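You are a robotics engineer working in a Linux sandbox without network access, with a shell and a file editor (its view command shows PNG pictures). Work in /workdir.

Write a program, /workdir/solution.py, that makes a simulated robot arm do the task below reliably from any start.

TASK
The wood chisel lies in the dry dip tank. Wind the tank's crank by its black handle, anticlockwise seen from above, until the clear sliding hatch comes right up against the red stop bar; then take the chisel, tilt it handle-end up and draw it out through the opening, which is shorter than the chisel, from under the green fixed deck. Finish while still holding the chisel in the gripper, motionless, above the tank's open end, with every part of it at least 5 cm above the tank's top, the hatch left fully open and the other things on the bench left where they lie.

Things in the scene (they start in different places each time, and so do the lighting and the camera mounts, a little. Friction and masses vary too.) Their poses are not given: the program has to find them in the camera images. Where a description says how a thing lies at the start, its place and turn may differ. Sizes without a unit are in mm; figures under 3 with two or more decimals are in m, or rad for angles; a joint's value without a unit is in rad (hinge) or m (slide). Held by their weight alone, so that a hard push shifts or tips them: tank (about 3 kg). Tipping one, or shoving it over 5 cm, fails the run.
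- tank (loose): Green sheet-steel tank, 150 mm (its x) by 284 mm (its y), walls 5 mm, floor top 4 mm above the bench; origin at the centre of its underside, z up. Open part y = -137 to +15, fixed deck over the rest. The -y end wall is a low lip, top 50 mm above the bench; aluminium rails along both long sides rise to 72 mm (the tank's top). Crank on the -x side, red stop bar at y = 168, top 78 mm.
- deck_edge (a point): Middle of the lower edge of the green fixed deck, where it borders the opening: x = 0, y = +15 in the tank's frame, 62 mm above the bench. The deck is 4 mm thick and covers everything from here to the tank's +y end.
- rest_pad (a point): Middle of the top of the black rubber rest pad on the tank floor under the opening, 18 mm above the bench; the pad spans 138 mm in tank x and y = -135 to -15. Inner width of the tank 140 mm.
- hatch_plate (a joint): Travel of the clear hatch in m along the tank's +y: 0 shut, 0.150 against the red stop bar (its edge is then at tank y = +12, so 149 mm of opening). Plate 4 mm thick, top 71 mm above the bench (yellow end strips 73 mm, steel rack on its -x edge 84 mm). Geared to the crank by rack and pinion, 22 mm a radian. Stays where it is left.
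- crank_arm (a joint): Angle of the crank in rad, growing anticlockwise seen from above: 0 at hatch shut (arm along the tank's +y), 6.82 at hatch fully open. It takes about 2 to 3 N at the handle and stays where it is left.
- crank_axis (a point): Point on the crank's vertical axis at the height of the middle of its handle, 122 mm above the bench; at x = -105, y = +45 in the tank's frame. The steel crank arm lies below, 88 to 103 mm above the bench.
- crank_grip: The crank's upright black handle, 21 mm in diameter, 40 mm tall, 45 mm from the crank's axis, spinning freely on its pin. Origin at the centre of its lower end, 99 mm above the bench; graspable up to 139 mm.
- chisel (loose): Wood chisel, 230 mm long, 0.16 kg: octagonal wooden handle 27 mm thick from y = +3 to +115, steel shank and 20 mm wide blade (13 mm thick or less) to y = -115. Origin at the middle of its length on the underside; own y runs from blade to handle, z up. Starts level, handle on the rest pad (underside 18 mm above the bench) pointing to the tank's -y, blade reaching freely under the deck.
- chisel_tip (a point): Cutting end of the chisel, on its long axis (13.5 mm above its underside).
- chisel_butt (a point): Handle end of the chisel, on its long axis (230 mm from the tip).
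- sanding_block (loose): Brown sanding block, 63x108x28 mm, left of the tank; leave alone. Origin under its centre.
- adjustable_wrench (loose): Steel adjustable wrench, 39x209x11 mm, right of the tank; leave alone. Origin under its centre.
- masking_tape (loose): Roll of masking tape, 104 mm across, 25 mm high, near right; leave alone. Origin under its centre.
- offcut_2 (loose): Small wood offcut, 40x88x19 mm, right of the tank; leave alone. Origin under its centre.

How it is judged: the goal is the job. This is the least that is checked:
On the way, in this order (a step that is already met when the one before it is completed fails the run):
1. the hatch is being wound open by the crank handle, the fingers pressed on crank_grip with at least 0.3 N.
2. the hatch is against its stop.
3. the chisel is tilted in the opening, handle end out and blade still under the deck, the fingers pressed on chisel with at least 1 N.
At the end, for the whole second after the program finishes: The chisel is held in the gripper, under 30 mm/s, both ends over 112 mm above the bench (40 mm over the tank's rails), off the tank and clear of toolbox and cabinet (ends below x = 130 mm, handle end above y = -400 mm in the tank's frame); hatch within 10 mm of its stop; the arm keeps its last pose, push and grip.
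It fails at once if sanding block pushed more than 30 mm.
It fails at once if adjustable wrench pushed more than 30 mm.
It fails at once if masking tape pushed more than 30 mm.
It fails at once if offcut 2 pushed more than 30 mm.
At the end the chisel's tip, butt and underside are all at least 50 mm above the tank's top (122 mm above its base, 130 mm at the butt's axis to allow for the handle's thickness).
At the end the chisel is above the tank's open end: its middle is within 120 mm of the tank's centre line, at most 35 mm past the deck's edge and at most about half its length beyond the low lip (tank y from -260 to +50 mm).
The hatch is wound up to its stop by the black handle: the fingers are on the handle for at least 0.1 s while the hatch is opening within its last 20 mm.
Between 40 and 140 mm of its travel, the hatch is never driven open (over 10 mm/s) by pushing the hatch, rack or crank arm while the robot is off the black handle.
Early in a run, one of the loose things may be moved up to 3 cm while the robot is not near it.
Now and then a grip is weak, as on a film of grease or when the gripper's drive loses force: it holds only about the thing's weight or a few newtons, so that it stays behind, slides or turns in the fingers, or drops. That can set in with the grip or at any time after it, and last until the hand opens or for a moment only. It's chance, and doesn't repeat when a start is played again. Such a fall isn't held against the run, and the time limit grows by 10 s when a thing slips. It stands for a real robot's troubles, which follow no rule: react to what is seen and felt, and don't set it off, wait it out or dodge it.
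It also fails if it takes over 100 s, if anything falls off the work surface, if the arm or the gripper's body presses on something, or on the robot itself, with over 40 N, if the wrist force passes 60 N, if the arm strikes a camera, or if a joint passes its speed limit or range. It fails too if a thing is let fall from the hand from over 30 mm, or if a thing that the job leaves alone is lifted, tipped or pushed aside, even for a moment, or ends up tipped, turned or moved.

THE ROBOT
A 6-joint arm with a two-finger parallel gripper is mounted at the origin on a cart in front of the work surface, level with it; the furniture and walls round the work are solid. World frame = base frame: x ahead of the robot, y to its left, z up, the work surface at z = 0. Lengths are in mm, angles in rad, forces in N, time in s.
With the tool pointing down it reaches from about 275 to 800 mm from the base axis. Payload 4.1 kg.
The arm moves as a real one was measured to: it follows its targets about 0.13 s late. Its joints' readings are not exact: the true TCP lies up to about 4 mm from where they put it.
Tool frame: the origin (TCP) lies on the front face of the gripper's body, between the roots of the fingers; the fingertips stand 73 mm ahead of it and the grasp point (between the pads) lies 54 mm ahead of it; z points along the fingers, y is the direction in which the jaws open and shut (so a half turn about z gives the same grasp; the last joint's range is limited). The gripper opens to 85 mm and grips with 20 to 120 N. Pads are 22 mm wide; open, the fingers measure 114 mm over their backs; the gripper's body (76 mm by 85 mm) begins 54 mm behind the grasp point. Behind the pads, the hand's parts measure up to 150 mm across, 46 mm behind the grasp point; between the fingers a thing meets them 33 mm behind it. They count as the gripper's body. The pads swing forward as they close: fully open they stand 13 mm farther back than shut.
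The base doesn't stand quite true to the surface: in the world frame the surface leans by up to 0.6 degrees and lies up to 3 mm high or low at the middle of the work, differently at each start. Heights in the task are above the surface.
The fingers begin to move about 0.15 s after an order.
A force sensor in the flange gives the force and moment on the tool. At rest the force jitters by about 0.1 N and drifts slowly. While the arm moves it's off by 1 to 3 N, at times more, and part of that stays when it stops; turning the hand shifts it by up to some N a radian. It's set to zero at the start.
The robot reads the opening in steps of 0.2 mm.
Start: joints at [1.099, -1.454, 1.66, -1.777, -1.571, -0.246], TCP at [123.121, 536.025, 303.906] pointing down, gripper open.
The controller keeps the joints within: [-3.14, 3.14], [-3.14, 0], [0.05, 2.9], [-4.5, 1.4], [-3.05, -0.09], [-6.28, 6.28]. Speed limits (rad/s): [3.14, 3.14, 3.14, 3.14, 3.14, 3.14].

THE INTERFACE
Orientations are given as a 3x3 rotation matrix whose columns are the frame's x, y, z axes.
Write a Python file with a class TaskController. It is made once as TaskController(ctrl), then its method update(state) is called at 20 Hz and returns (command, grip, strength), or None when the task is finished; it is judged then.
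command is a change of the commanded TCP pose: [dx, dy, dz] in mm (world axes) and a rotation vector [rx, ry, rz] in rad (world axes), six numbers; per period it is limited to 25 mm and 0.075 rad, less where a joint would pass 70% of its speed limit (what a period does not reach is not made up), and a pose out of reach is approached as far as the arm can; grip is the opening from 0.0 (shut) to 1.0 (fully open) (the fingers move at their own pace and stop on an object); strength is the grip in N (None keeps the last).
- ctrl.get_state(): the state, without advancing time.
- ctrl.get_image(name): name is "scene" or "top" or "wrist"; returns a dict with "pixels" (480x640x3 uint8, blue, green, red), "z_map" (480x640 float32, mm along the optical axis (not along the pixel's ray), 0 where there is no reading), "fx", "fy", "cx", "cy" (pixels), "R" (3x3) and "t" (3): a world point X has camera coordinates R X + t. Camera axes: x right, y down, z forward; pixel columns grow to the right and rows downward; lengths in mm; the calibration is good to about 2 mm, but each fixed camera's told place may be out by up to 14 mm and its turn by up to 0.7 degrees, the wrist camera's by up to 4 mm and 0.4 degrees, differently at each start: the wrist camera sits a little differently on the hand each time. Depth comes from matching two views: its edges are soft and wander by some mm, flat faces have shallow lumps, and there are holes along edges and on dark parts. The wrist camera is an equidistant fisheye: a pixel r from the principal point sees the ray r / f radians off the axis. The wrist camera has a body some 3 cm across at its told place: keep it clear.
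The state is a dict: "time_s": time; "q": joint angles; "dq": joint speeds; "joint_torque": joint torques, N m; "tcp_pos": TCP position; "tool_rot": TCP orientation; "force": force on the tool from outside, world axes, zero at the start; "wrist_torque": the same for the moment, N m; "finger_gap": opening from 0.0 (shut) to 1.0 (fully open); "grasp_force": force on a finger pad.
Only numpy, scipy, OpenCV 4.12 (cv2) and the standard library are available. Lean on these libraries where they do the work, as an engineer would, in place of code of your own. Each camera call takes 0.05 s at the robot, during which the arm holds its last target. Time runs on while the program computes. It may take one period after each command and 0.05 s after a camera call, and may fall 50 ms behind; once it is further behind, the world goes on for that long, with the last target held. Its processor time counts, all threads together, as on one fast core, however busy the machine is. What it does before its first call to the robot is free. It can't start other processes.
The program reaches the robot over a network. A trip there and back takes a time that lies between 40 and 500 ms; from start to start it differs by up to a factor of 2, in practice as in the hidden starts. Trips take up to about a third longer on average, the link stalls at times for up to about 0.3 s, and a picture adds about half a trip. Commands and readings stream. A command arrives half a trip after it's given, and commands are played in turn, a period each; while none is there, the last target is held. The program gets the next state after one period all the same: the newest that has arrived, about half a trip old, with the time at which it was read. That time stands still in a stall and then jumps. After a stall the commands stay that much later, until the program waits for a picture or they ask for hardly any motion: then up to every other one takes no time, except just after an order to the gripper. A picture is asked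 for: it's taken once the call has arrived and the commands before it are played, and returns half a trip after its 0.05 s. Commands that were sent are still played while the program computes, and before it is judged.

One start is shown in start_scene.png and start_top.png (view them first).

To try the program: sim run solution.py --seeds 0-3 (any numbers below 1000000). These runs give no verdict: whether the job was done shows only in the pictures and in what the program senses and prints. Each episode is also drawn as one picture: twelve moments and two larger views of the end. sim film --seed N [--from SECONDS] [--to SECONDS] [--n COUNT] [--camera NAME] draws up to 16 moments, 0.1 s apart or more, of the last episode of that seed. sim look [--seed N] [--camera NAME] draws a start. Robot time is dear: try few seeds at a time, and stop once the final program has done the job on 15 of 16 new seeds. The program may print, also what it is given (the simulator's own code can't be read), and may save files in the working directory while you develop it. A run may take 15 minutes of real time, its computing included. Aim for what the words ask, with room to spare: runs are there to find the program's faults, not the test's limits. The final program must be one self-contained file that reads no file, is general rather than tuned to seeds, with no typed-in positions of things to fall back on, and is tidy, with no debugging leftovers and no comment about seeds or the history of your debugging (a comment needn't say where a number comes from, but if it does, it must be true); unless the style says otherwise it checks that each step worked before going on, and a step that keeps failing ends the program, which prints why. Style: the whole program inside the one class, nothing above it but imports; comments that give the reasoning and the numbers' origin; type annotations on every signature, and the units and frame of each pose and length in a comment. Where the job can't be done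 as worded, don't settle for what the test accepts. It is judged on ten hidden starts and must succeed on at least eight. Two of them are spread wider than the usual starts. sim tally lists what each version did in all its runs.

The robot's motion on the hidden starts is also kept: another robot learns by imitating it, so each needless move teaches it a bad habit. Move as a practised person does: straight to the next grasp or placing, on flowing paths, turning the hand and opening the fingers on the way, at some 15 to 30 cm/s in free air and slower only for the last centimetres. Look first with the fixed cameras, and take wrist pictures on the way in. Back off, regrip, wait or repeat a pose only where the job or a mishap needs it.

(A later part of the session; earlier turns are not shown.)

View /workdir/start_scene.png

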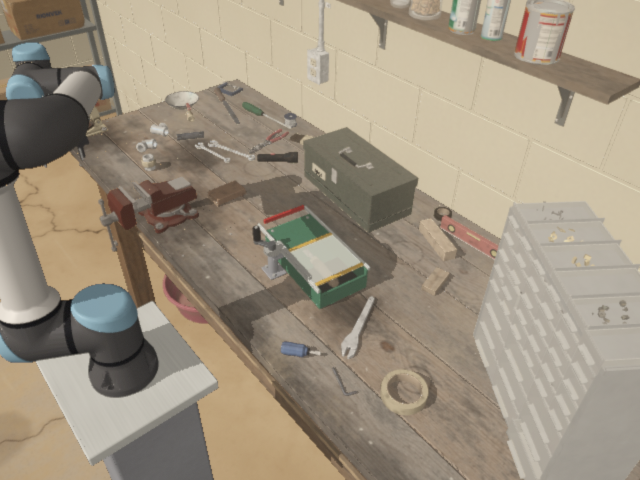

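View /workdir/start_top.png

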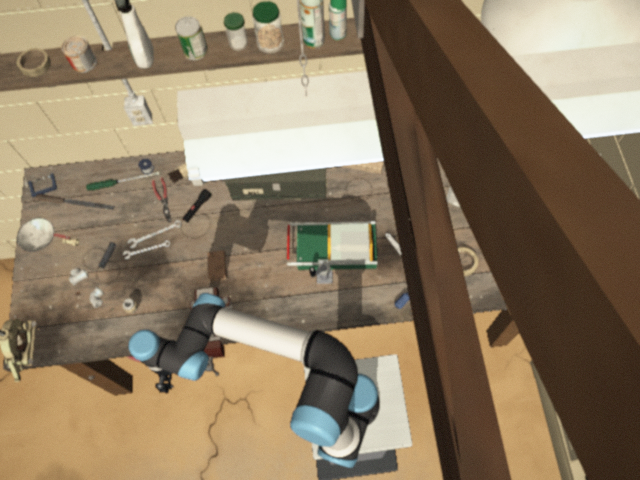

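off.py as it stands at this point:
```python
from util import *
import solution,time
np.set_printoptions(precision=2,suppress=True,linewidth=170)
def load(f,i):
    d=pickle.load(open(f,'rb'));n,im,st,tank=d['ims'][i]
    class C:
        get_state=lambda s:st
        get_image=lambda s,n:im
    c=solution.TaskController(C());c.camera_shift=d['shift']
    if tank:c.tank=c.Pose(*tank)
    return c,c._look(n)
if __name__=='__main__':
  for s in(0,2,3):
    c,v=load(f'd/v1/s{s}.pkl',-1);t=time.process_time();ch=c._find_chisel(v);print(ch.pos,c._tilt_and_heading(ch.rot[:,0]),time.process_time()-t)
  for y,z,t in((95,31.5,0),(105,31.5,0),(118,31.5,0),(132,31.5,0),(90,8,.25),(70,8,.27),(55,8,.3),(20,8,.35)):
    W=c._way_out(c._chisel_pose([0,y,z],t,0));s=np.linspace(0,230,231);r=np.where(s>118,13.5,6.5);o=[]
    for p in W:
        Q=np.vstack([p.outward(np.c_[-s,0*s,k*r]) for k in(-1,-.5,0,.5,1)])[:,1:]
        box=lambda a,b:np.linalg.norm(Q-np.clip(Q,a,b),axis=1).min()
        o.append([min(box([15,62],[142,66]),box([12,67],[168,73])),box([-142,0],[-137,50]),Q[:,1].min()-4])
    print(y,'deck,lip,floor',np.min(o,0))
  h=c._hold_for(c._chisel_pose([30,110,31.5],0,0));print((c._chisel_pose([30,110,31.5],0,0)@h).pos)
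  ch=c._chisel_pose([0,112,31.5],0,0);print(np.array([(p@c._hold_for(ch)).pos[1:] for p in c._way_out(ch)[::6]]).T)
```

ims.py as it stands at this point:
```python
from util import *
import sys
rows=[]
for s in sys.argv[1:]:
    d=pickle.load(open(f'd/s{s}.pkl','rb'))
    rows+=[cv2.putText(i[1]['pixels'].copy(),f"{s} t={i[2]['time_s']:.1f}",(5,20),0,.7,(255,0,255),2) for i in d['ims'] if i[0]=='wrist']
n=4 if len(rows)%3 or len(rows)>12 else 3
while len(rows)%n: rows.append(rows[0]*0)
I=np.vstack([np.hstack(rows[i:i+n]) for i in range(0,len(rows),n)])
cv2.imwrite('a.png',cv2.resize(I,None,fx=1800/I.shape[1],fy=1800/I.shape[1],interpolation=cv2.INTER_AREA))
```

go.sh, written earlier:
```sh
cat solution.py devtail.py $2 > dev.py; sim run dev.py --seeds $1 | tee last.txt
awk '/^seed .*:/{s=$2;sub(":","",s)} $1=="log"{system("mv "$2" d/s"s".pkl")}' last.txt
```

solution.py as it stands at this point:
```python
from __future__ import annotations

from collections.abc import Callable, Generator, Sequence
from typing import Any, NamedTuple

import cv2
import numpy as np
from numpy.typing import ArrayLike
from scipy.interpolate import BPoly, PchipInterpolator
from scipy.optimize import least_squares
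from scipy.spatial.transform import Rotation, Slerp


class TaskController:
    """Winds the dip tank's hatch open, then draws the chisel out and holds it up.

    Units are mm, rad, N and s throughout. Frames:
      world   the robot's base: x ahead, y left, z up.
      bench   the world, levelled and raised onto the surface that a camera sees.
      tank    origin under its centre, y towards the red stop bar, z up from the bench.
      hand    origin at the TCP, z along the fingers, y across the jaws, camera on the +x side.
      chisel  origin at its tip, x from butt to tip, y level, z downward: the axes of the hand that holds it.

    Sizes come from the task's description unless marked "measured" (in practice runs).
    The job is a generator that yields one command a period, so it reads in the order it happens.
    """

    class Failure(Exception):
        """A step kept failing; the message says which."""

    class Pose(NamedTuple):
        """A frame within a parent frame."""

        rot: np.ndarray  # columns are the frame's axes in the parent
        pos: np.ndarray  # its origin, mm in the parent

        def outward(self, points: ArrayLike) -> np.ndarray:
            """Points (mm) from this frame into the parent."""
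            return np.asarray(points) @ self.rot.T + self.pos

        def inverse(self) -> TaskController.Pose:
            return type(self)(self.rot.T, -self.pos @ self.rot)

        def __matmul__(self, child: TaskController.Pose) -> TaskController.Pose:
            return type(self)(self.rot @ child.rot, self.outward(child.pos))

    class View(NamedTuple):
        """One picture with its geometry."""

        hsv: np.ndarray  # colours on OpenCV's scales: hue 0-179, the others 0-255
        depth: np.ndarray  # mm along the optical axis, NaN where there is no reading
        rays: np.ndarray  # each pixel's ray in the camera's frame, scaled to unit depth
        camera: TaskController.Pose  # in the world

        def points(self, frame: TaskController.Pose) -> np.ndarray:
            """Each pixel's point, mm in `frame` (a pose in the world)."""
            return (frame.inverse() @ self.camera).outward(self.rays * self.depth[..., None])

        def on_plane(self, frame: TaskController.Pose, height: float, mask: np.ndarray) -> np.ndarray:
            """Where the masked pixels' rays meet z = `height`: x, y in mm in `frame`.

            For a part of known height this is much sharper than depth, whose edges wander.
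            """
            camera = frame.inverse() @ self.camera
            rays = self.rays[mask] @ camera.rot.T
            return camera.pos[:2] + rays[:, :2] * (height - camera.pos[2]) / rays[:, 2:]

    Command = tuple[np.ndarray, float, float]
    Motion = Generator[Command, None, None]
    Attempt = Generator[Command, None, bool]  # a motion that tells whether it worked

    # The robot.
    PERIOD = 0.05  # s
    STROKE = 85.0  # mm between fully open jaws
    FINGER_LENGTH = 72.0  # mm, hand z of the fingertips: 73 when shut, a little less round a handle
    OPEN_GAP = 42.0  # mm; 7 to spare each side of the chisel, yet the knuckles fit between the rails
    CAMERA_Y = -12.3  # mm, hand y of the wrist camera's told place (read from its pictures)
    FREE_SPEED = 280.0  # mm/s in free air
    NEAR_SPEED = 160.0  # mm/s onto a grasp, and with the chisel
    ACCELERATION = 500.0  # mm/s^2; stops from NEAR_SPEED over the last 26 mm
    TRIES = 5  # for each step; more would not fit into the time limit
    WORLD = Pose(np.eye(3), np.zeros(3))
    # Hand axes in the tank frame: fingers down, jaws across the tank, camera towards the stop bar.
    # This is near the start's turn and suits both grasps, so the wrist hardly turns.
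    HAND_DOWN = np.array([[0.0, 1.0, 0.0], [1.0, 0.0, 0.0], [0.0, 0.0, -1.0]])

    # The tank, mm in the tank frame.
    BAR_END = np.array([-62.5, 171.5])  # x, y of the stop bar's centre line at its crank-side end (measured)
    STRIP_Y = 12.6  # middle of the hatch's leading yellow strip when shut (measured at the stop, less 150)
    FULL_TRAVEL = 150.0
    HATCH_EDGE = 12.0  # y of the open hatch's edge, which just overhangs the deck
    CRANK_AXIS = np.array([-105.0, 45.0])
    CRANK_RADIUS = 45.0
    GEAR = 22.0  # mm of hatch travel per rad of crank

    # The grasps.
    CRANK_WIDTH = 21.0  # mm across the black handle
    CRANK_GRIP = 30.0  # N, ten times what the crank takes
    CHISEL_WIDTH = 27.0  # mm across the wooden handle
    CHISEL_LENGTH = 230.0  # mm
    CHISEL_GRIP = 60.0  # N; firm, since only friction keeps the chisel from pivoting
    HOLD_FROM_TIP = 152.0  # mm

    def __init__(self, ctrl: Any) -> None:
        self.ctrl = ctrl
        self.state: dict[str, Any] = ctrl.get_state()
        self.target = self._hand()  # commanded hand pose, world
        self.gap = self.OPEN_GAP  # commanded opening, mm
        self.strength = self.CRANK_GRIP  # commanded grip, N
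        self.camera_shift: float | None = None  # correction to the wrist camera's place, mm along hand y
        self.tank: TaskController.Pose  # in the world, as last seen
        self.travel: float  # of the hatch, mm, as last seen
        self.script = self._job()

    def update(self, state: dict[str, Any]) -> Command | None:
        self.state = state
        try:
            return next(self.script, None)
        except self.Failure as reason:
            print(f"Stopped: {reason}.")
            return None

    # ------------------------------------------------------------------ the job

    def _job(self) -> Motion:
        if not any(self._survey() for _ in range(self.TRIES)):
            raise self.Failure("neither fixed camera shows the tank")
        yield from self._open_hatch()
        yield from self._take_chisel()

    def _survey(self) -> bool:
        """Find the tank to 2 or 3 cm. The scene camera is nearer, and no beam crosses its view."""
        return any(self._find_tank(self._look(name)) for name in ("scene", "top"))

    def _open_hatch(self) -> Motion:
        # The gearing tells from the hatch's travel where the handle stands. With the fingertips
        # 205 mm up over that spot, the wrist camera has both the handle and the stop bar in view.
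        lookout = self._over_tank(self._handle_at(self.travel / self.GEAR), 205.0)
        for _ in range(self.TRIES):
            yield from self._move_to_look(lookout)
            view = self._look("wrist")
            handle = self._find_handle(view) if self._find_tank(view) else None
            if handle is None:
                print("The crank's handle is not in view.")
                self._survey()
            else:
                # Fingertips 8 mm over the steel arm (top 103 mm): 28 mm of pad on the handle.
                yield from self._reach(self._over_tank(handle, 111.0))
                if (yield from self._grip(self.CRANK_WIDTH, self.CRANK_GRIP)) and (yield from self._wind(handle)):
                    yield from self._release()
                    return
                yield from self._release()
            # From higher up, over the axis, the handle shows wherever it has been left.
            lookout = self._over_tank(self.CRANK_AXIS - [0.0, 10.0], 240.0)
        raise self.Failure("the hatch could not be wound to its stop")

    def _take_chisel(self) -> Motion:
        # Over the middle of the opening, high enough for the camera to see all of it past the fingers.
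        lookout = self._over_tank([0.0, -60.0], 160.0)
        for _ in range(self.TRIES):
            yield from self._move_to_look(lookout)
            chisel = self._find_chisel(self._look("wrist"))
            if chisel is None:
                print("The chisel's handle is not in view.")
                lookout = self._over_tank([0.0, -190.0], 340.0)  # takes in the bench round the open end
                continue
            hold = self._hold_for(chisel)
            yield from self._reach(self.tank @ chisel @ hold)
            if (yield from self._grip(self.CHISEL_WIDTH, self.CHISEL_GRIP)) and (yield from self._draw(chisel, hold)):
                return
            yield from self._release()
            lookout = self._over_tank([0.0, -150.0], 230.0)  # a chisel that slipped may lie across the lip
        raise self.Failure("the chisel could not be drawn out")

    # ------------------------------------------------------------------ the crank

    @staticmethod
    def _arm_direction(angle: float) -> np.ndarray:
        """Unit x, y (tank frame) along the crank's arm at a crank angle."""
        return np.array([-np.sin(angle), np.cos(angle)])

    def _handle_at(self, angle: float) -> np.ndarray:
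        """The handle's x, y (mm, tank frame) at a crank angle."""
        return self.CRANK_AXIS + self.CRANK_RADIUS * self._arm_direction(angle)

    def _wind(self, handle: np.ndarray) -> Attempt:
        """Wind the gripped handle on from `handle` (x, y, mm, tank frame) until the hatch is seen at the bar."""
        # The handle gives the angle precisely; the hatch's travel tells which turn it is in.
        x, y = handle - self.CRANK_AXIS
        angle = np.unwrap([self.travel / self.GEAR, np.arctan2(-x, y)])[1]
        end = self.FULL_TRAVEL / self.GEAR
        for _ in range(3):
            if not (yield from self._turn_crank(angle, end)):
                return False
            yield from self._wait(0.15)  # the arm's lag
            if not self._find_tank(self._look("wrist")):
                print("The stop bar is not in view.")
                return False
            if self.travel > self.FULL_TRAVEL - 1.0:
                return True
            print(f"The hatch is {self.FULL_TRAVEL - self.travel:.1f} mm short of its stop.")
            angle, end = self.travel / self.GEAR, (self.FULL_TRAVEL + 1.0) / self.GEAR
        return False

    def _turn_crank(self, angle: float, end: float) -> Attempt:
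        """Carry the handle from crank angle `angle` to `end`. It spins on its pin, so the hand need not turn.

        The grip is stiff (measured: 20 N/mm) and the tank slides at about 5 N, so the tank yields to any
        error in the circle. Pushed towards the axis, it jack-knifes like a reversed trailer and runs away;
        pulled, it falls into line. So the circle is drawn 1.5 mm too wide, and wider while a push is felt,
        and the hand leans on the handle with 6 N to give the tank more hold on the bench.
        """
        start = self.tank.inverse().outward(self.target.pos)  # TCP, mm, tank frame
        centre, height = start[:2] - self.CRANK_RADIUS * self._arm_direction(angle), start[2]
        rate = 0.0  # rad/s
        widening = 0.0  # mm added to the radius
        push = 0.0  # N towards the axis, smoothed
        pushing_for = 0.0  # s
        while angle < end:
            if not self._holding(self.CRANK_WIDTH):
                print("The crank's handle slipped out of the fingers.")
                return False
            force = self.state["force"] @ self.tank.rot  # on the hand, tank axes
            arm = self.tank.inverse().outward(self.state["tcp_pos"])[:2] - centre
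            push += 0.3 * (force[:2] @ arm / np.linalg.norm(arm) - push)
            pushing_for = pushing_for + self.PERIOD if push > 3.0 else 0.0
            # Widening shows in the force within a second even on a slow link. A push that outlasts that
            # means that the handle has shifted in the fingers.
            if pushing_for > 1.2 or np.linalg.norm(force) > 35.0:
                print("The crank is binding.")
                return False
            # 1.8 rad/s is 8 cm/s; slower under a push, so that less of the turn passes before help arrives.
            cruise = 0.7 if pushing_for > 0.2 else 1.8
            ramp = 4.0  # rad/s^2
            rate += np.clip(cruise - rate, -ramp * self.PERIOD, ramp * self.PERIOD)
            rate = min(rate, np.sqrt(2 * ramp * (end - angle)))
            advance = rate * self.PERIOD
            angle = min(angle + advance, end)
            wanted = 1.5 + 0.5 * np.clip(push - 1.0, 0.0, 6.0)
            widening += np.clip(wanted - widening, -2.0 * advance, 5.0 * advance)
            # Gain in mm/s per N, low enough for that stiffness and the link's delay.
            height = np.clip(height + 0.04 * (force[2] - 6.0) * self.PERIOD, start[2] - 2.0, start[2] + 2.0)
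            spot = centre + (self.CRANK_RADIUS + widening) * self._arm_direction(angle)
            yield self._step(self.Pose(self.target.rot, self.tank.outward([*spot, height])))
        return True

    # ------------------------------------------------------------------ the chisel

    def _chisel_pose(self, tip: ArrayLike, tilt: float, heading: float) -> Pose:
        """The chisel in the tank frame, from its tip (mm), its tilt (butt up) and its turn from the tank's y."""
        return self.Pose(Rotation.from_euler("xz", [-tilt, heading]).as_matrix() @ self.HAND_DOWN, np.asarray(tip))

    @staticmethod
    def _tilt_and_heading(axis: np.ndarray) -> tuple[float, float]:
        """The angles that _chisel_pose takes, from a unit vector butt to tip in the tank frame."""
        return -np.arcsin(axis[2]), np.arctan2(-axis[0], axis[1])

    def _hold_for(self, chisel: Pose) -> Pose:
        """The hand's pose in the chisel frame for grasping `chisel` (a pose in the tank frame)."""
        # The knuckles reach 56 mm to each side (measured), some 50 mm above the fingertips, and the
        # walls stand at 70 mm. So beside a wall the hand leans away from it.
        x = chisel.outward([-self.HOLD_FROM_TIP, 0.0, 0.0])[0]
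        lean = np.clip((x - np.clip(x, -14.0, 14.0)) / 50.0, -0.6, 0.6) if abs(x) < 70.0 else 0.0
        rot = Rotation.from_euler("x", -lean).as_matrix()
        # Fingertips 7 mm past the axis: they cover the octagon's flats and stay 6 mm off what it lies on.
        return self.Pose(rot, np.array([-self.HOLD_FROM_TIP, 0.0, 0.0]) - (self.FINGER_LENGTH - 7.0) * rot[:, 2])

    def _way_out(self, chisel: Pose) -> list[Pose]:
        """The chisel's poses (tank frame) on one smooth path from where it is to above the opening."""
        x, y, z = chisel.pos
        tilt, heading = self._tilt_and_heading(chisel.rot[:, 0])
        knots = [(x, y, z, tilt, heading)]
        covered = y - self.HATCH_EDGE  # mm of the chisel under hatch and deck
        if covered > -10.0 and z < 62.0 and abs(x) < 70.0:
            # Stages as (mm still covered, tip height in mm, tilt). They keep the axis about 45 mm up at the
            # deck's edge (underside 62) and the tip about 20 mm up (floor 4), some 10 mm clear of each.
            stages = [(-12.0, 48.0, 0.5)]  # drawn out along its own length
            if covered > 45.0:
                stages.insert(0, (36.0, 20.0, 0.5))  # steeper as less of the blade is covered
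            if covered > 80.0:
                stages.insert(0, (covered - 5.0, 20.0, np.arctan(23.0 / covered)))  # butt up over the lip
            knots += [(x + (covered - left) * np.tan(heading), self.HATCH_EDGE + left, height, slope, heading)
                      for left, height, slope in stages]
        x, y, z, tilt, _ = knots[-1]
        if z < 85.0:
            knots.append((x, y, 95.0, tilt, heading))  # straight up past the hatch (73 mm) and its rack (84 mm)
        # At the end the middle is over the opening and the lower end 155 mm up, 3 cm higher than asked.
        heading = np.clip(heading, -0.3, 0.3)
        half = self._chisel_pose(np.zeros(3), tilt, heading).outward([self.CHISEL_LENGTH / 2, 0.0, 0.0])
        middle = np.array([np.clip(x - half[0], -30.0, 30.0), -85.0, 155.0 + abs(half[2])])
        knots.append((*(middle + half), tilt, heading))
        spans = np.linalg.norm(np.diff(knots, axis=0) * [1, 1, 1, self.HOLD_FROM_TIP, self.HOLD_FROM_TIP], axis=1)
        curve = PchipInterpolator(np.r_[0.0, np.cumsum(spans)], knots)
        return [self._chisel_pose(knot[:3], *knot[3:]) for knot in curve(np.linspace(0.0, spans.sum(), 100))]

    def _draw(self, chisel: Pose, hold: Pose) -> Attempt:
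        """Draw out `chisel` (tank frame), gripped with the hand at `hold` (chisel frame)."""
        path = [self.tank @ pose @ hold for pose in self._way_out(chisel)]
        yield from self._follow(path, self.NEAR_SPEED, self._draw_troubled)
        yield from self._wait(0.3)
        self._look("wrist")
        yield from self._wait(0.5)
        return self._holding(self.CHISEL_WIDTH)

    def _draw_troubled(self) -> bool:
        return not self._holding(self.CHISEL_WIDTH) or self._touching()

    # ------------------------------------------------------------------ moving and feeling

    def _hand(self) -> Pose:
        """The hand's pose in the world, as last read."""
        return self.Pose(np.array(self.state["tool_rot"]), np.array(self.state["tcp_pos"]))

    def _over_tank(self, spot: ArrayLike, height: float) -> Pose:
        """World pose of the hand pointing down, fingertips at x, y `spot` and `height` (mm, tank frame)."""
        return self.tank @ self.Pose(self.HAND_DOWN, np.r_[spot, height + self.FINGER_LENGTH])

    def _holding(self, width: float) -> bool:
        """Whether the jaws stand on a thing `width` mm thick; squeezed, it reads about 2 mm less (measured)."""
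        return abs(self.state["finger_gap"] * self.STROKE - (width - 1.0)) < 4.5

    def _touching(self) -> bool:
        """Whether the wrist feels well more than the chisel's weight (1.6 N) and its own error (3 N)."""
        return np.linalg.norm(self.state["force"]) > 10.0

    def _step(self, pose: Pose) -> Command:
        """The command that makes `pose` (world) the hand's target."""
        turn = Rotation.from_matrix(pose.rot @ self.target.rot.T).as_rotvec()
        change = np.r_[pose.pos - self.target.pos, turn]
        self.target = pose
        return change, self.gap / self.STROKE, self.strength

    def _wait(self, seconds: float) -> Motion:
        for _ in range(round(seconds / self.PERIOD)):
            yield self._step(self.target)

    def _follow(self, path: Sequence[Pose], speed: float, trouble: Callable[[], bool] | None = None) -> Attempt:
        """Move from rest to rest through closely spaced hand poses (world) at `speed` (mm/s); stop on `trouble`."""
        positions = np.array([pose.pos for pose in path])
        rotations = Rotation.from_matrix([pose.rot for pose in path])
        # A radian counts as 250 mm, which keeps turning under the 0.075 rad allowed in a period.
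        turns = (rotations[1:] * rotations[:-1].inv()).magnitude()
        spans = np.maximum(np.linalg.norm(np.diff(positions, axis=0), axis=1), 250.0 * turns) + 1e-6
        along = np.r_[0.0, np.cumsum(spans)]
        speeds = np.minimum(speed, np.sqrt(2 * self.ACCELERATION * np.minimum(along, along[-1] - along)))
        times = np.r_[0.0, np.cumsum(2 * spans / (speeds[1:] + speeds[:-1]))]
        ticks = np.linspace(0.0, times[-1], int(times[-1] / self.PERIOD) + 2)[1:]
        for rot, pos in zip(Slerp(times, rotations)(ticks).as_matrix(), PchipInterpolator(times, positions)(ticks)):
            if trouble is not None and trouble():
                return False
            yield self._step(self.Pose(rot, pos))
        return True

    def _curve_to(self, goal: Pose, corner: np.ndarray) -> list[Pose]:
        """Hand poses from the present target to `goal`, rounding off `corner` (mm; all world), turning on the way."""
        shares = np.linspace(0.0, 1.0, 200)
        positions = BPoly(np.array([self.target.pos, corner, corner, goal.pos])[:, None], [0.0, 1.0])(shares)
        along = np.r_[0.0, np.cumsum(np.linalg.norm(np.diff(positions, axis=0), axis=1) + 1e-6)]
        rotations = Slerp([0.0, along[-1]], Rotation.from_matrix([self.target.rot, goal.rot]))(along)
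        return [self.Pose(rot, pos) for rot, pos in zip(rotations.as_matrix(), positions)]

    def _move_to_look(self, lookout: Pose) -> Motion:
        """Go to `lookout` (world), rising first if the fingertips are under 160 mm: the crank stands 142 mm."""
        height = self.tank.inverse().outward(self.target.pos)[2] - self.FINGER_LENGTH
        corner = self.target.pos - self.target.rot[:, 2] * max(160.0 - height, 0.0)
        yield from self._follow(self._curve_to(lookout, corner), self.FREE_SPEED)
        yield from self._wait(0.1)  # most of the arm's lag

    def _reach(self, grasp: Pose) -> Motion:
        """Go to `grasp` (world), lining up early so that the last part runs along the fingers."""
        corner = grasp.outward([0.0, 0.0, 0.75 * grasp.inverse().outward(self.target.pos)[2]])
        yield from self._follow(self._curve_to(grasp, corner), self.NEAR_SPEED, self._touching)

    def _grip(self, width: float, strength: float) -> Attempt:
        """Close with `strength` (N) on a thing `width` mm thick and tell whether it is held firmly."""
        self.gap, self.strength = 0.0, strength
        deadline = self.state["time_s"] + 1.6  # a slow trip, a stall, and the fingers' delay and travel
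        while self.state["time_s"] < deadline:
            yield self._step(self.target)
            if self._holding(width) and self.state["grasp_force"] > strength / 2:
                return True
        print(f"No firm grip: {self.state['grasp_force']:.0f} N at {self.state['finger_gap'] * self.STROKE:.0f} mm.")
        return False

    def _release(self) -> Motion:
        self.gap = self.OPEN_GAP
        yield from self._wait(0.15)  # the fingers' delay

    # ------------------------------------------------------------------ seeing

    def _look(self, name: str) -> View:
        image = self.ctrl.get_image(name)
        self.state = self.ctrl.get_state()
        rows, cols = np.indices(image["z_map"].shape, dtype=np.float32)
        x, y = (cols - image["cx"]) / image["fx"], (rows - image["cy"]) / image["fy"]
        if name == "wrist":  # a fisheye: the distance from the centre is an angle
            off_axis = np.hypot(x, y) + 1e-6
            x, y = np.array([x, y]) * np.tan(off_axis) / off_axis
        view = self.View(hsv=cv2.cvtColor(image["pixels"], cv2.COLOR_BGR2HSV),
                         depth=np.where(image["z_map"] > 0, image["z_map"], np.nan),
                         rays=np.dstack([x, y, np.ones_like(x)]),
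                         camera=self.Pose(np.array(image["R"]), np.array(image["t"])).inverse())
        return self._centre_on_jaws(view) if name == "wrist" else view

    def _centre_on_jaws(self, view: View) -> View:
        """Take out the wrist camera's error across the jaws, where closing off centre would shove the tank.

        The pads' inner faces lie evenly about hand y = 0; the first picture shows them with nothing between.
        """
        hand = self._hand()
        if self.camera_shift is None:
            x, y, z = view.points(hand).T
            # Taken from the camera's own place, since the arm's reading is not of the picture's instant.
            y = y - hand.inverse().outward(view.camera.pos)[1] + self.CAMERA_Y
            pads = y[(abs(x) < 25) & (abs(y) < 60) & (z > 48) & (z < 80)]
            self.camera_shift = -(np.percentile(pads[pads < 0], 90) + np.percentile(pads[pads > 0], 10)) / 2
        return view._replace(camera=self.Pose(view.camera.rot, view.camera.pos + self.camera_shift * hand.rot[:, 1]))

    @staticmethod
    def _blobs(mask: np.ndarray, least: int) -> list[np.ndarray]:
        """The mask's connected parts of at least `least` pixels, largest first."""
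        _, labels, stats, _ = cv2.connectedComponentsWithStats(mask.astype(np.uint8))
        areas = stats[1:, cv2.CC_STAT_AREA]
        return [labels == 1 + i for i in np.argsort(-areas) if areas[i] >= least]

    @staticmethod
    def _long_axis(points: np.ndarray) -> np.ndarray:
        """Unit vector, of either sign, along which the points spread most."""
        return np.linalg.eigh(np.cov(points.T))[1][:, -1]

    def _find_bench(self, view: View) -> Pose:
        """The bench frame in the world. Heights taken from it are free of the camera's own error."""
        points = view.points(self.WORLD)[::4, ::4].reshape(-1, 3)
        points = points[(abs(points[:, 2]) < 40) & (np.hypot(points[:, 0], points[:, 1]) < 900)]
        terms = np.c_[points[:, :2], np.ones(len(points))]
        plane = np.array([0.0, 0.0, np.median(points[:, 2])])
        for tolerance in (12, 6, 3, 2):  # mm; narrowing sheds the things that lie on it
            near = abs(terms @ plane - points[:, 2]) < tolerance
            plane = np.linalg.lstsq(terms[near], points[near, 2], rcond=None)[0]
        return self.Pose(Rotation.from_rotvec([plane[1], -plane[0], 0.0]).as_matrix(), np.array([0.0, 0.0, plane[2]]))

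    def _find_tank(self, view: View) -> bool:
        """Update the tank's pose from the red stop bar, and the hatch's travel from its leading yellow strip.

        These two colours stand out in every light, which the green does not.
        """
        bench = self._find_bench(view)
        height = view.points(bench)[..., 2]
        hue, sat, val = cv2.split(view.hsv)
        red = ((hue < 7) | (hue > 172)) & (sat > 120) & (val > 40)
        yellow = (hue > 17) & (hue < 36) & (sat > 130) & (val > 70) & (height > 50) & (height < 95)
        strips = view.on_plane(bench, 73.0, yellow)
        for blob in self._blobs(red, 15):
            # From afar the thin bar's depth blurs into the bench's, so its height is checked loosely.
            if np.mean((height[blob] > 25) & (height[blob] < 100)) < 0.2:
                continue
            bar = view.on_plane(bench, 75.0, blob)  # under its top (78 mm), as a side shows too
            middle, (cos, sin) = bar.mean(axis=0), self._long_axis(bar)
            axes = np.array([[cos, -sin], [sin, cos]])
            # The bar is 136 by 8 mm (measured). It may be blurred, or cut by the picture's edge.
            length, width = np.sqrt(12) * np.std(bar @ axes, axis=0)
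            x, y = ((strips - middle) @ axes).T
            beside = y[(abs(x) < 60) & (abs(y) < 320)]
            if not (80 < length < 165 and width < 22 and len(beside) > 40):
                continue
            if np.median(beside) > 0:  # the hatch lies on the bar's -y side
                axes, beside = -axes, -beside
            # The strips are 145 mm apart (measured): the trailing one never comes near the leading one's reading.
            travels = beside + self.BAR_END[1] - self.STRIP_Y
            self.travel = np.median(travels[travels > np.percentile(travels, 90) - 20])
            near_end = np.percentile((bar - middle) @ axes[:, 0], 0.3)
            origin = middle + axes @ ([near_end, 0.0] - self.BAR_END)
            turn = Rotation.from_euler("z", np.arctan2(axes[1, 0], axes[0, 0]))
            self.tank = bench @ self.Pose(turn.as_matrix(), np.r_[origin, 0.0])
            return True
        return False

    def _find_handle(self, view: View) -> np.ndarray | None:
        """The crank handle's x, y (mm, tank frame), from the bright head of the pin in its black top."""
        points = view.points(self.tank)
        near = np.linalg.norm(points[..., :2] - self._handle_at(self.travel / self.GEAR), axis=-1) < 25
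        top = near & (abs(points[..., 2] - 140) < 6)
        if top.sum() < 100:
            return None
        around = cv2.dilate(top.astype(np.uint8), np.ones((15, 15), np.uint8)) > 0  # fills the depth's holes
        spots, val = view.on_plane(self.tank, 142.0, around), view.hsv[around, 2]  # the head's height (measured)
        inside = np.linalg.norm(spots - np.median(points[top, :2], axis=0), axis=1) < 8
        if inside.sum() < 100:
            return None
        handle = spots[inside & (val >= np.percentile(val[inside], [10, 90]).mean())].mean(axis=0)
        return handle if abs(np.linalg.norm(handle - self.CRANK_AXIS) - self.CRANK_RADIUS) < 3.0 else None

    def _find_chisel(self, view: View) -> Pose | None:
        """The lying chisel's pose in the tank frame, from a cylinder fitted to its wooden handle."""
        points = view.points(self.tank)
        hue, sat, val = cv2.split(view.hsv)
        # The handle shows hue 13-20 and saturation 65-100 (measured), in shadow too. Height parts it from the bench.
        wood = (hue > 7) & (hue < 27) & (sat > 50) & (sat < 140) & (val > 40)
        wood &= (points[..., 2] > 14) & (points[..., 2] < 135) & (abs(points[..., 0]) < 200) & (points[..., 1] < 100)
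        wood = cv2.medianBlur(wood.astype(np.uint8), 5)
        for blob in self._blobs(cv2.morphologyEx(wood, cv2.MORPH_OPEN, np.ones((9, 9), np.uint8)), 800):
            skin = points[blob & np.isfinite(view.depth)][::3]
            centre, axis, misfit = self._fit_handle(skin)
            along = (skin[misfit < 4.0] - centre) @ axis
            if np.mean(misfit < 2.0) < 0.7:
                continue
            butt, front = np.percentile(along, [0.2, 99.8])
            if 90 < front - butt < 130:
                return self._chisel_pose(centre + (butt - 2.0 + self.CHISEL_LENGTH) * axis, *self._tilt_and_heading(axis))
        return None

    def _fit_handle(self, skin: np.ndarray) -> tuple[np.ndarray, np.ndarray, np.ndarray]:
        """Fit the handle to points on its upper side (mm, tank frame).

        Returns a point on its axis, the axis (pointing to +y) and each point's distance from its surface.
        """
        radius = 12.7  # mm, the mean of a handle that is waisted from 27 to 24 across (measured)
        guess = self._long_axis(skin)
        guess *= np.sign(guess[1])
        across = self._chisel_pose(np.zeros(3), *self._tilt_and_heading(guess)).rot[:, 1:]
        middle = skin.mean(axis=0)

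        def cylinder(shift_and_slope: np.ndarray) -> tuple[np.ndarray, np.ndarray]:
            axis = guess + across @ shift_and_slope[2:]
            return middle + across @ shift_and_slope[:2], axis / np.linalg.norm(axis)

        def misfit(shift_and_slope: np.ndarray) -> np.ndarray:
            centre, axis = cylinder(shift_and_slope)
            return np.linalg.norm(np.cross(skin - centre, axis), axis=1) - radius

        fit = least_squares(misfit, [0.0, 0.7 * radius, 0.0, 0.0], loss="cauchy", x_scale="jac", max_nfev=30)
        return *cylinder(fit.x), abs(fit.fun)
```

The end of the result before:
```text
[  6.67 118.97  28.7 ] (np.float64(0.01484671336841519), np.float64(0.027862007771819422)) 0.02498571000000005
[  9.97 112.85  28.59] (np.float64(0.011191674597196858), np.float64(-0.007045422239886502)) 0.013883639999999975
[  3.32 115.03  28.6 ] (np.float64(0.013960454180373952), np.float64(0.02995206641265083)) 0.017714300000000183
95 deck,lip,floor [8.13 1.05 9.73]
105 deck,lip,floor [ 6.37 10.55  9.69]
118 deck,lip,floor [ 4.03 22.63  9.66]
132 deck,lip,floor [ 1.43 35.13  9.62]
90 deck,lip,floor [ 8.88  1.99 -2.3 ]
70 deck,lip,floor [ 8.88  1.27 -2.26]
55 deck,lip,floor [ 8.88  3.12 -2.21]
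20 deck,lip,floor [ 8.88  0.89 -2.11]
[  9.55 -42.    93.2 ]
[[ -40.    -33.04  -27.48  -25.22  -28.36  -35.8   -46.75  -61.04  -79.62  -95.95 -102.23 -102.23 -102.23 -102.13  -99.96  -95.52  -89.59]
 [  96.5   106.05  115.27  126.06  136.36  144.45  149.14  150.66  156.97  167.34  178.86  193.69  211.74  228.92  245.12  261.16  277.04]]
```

```bash
cd /workdir; python3 - <<'E'
s=open('solution.py').read()
a=s.index("            # Stages as (mm");b=s.index("        x, y, z, tilt, _ = knots[-1]")
s=s[:a]+'''            # The chisel slides through a gate under the edge, as an oar through its lock. First the gate rises
            # to 44 mm and the tilt grows, which lifts the butt over the lip; then the drawing gathers pace.
            # This keeps some 10 mm under the deck (62 mm) and the tip's axis as far over the floor (4 mm).
            first_gate = z + covered * np.tan(tilt)
            for share in np.linspace(0.2, 1.0, 5):
                gate = 44.0 + (first_gate - 44.0) * (1 - share) ** 3
                slope = 0.5 + (tilt - 0.5) * (1 - share) ** 1.4
                drawn = (covered + 12.0) * share**1.8  # until the tip is 12 mm out
                height = gate - (covered - drawn) * np.tan(slope)
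                knots.append((x + drawn * np.tan(heading), y - drawn, height, slope, heading))
'''+s[b:]
s=s.replace("-85.0, 155.0","-72.0, 155.0")
open('solution.py','w').write(s)
E
python3 off.py; sh go.sh 0-3; python3 ims.py 0 1 2 3
```

View /workdir/a.png

```text
[  6.67 118.97  28.7 ] (np.float64(0.01484671336841519), np.float64(0.027862007771819422)) 0.023749199999999915
[  9.97 112.85  28.59] (np.float64(0.011191674597196858), np.float64(-0.007045422239886502)) 0.01696671000000005
[  3.32 115.03  28.6 ] (np.float64(0.013960454180373952), np.float64(0.02995206641265083)) 0.0133302700000002
95 deck,lip,floor [ 8.88  0.   14.  ]
105 deck,lip,floor [ 8.88  4.15 12.  ]
118 deck,lip,floor [ 8.88 13.09  9.26]
132 deck,lip,floor [ 8.88 21.2   6.31]
90 deck,lip,floor [ 8.88  1.99 -2.3 ]
70 deck,lip,floor [ 8.88  1.27 -2.26]
55 deck,lip,floor [ 8.88  3.12 -2.21]
20 deck,lip,floor [ 8.88  0.89 -2.11]
[  9.55 -42.    93.2 ]
[[ -40.    -36.74  -36.59  -40.48  -46.48  -54.26  -63.16  -73.39  -87.74 -100.06 -102.23 -102.23 -102.23 -101.19  -96.42  -88.61  -78.73]
 [  96.5   106.07  114.6   122.72  131.39  139.09  148.29  157.38  166.15  175.46  186.12  202.28  219.92  235.22  249.95  264.28  278.16]]
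seed 0: ran (18.07 s, 0.07 s of it while the program computed)
  peaks (forces smoothed over 0.04 s; joint_speed as a share of its limit): {'wrist_N': 16.66, 'joint_speed': 0.22}
  printed:
     t0.3 tank (array([526. ,  53.2,  17.4]), -0.241, 26.2)
     t3.2 tank (array([525.9,  59.4,   7.5]), -0.241, 25.0)
     handle (array([-142.6,   69.2]), 44.8) shift -0.4
     t9.2 tank (array([525.2,  61.4,   6.9]), -0.236, 150.0)
     t11.3 chisel (array([  6.8, 121.3,  29. ]), array([0.014, 0.026]))
    log /workdir/d/r_15437409.pkl t 16.4833
seed 1: ran (18.17 s, 0.38 s of it while the program computed)
  peaks (forces smoothed over 0.04 s; joint_speed as a share of its limit): {'wrist_N': 10.82, 'joint_speed': 0.22}
  printed:
     t0.4 tank (array([576.5, 129.7,   4.9]), -0.092, 15.0)
     t3.3 tank (array([572.9, 132.2,   2.5]), -0.114, 12.5)
     handle (array([-128.9,   84.3]), 46.0) shift 3.4
     t9.8 tank (array([575.5, 133.8,   2.3]), -0.121, 150.0)
     t12.1 chisel None
    The chisel's handle is not in view.
     t14.3 chisel None
    The chisel's handle is not in view.
     t15.1 chisel None
    The chisel's handle is not in view.
     t15.8 chisel None
    The chisel's handle is not in view.
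     t16.6 chisel None
    The chisel's handle is not in view.
    Stopped: the chisel could not be drawn out.
    log /workdir/d/r_15438962.pkl t 16.0417
seed 2: ran (15.54 s, 0.07 s of it while the program computed)
  peaks (forces smoothed over 0.04 s; joint_speed as a share of its limit): {'wrist_N': 12.08, 'joint_speed': 0.29}
  printed:
     t0.2 tank (array([583.8,  86.7,   3.1]), 0.205, 13.8)
     t3.1 tank (array([593.1,  70.1,   1.2]), 0.191, 11.6)
     handle (array([-126. ,   84.4]), 44.7) shift 0.3
     t9.1 tank (array([591.6,  70.7,   1.1]), 0.186, 149.9)
     t11.2 chisel (array([ 10.5, 108.4,  28.7]), array([ 0.012, -0.008]))
    log /workdir/d/r_15435652.pkl t 14.0333
seed 3: ran (17.42 s, 0.07 s of it while the program computed)
  peaks (forces smoothed over 0.04 s; joint_speed as a share of its limit): {'wrist_N': 16.23, 'joint_speed': 0.28}
  printed:
     t0.3 tank (array([554.3, 102.7,  -9.2]), 0.109, 25.3)
     t3.1 tank (array([552.6, 100.4,   1.1]), 0.079, 24.2)
     handle (array([-143.2,   68.5]), 44.8) shift 0.8
     t8.7 tank (array([551.7, 101.5,   0.9]), 0.078, 150.0)
     t10.8 chisel (array([  2.5, 116.9,  29.2]), array([0.011, 0.034]))
    log /workdir/d/r_15436047.pkl t 15.8667
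seed 0 drawn, picture: /workdir/pics/film_22_0.png
seed 1 drawn, picture: /workdir/pics/film_22_1.png
seed 2 drawn, picture: /workdir/pics/film_22_2.png
seed 3 drawn, picture: /workdir/pics/film_22_3.png
4 run
```

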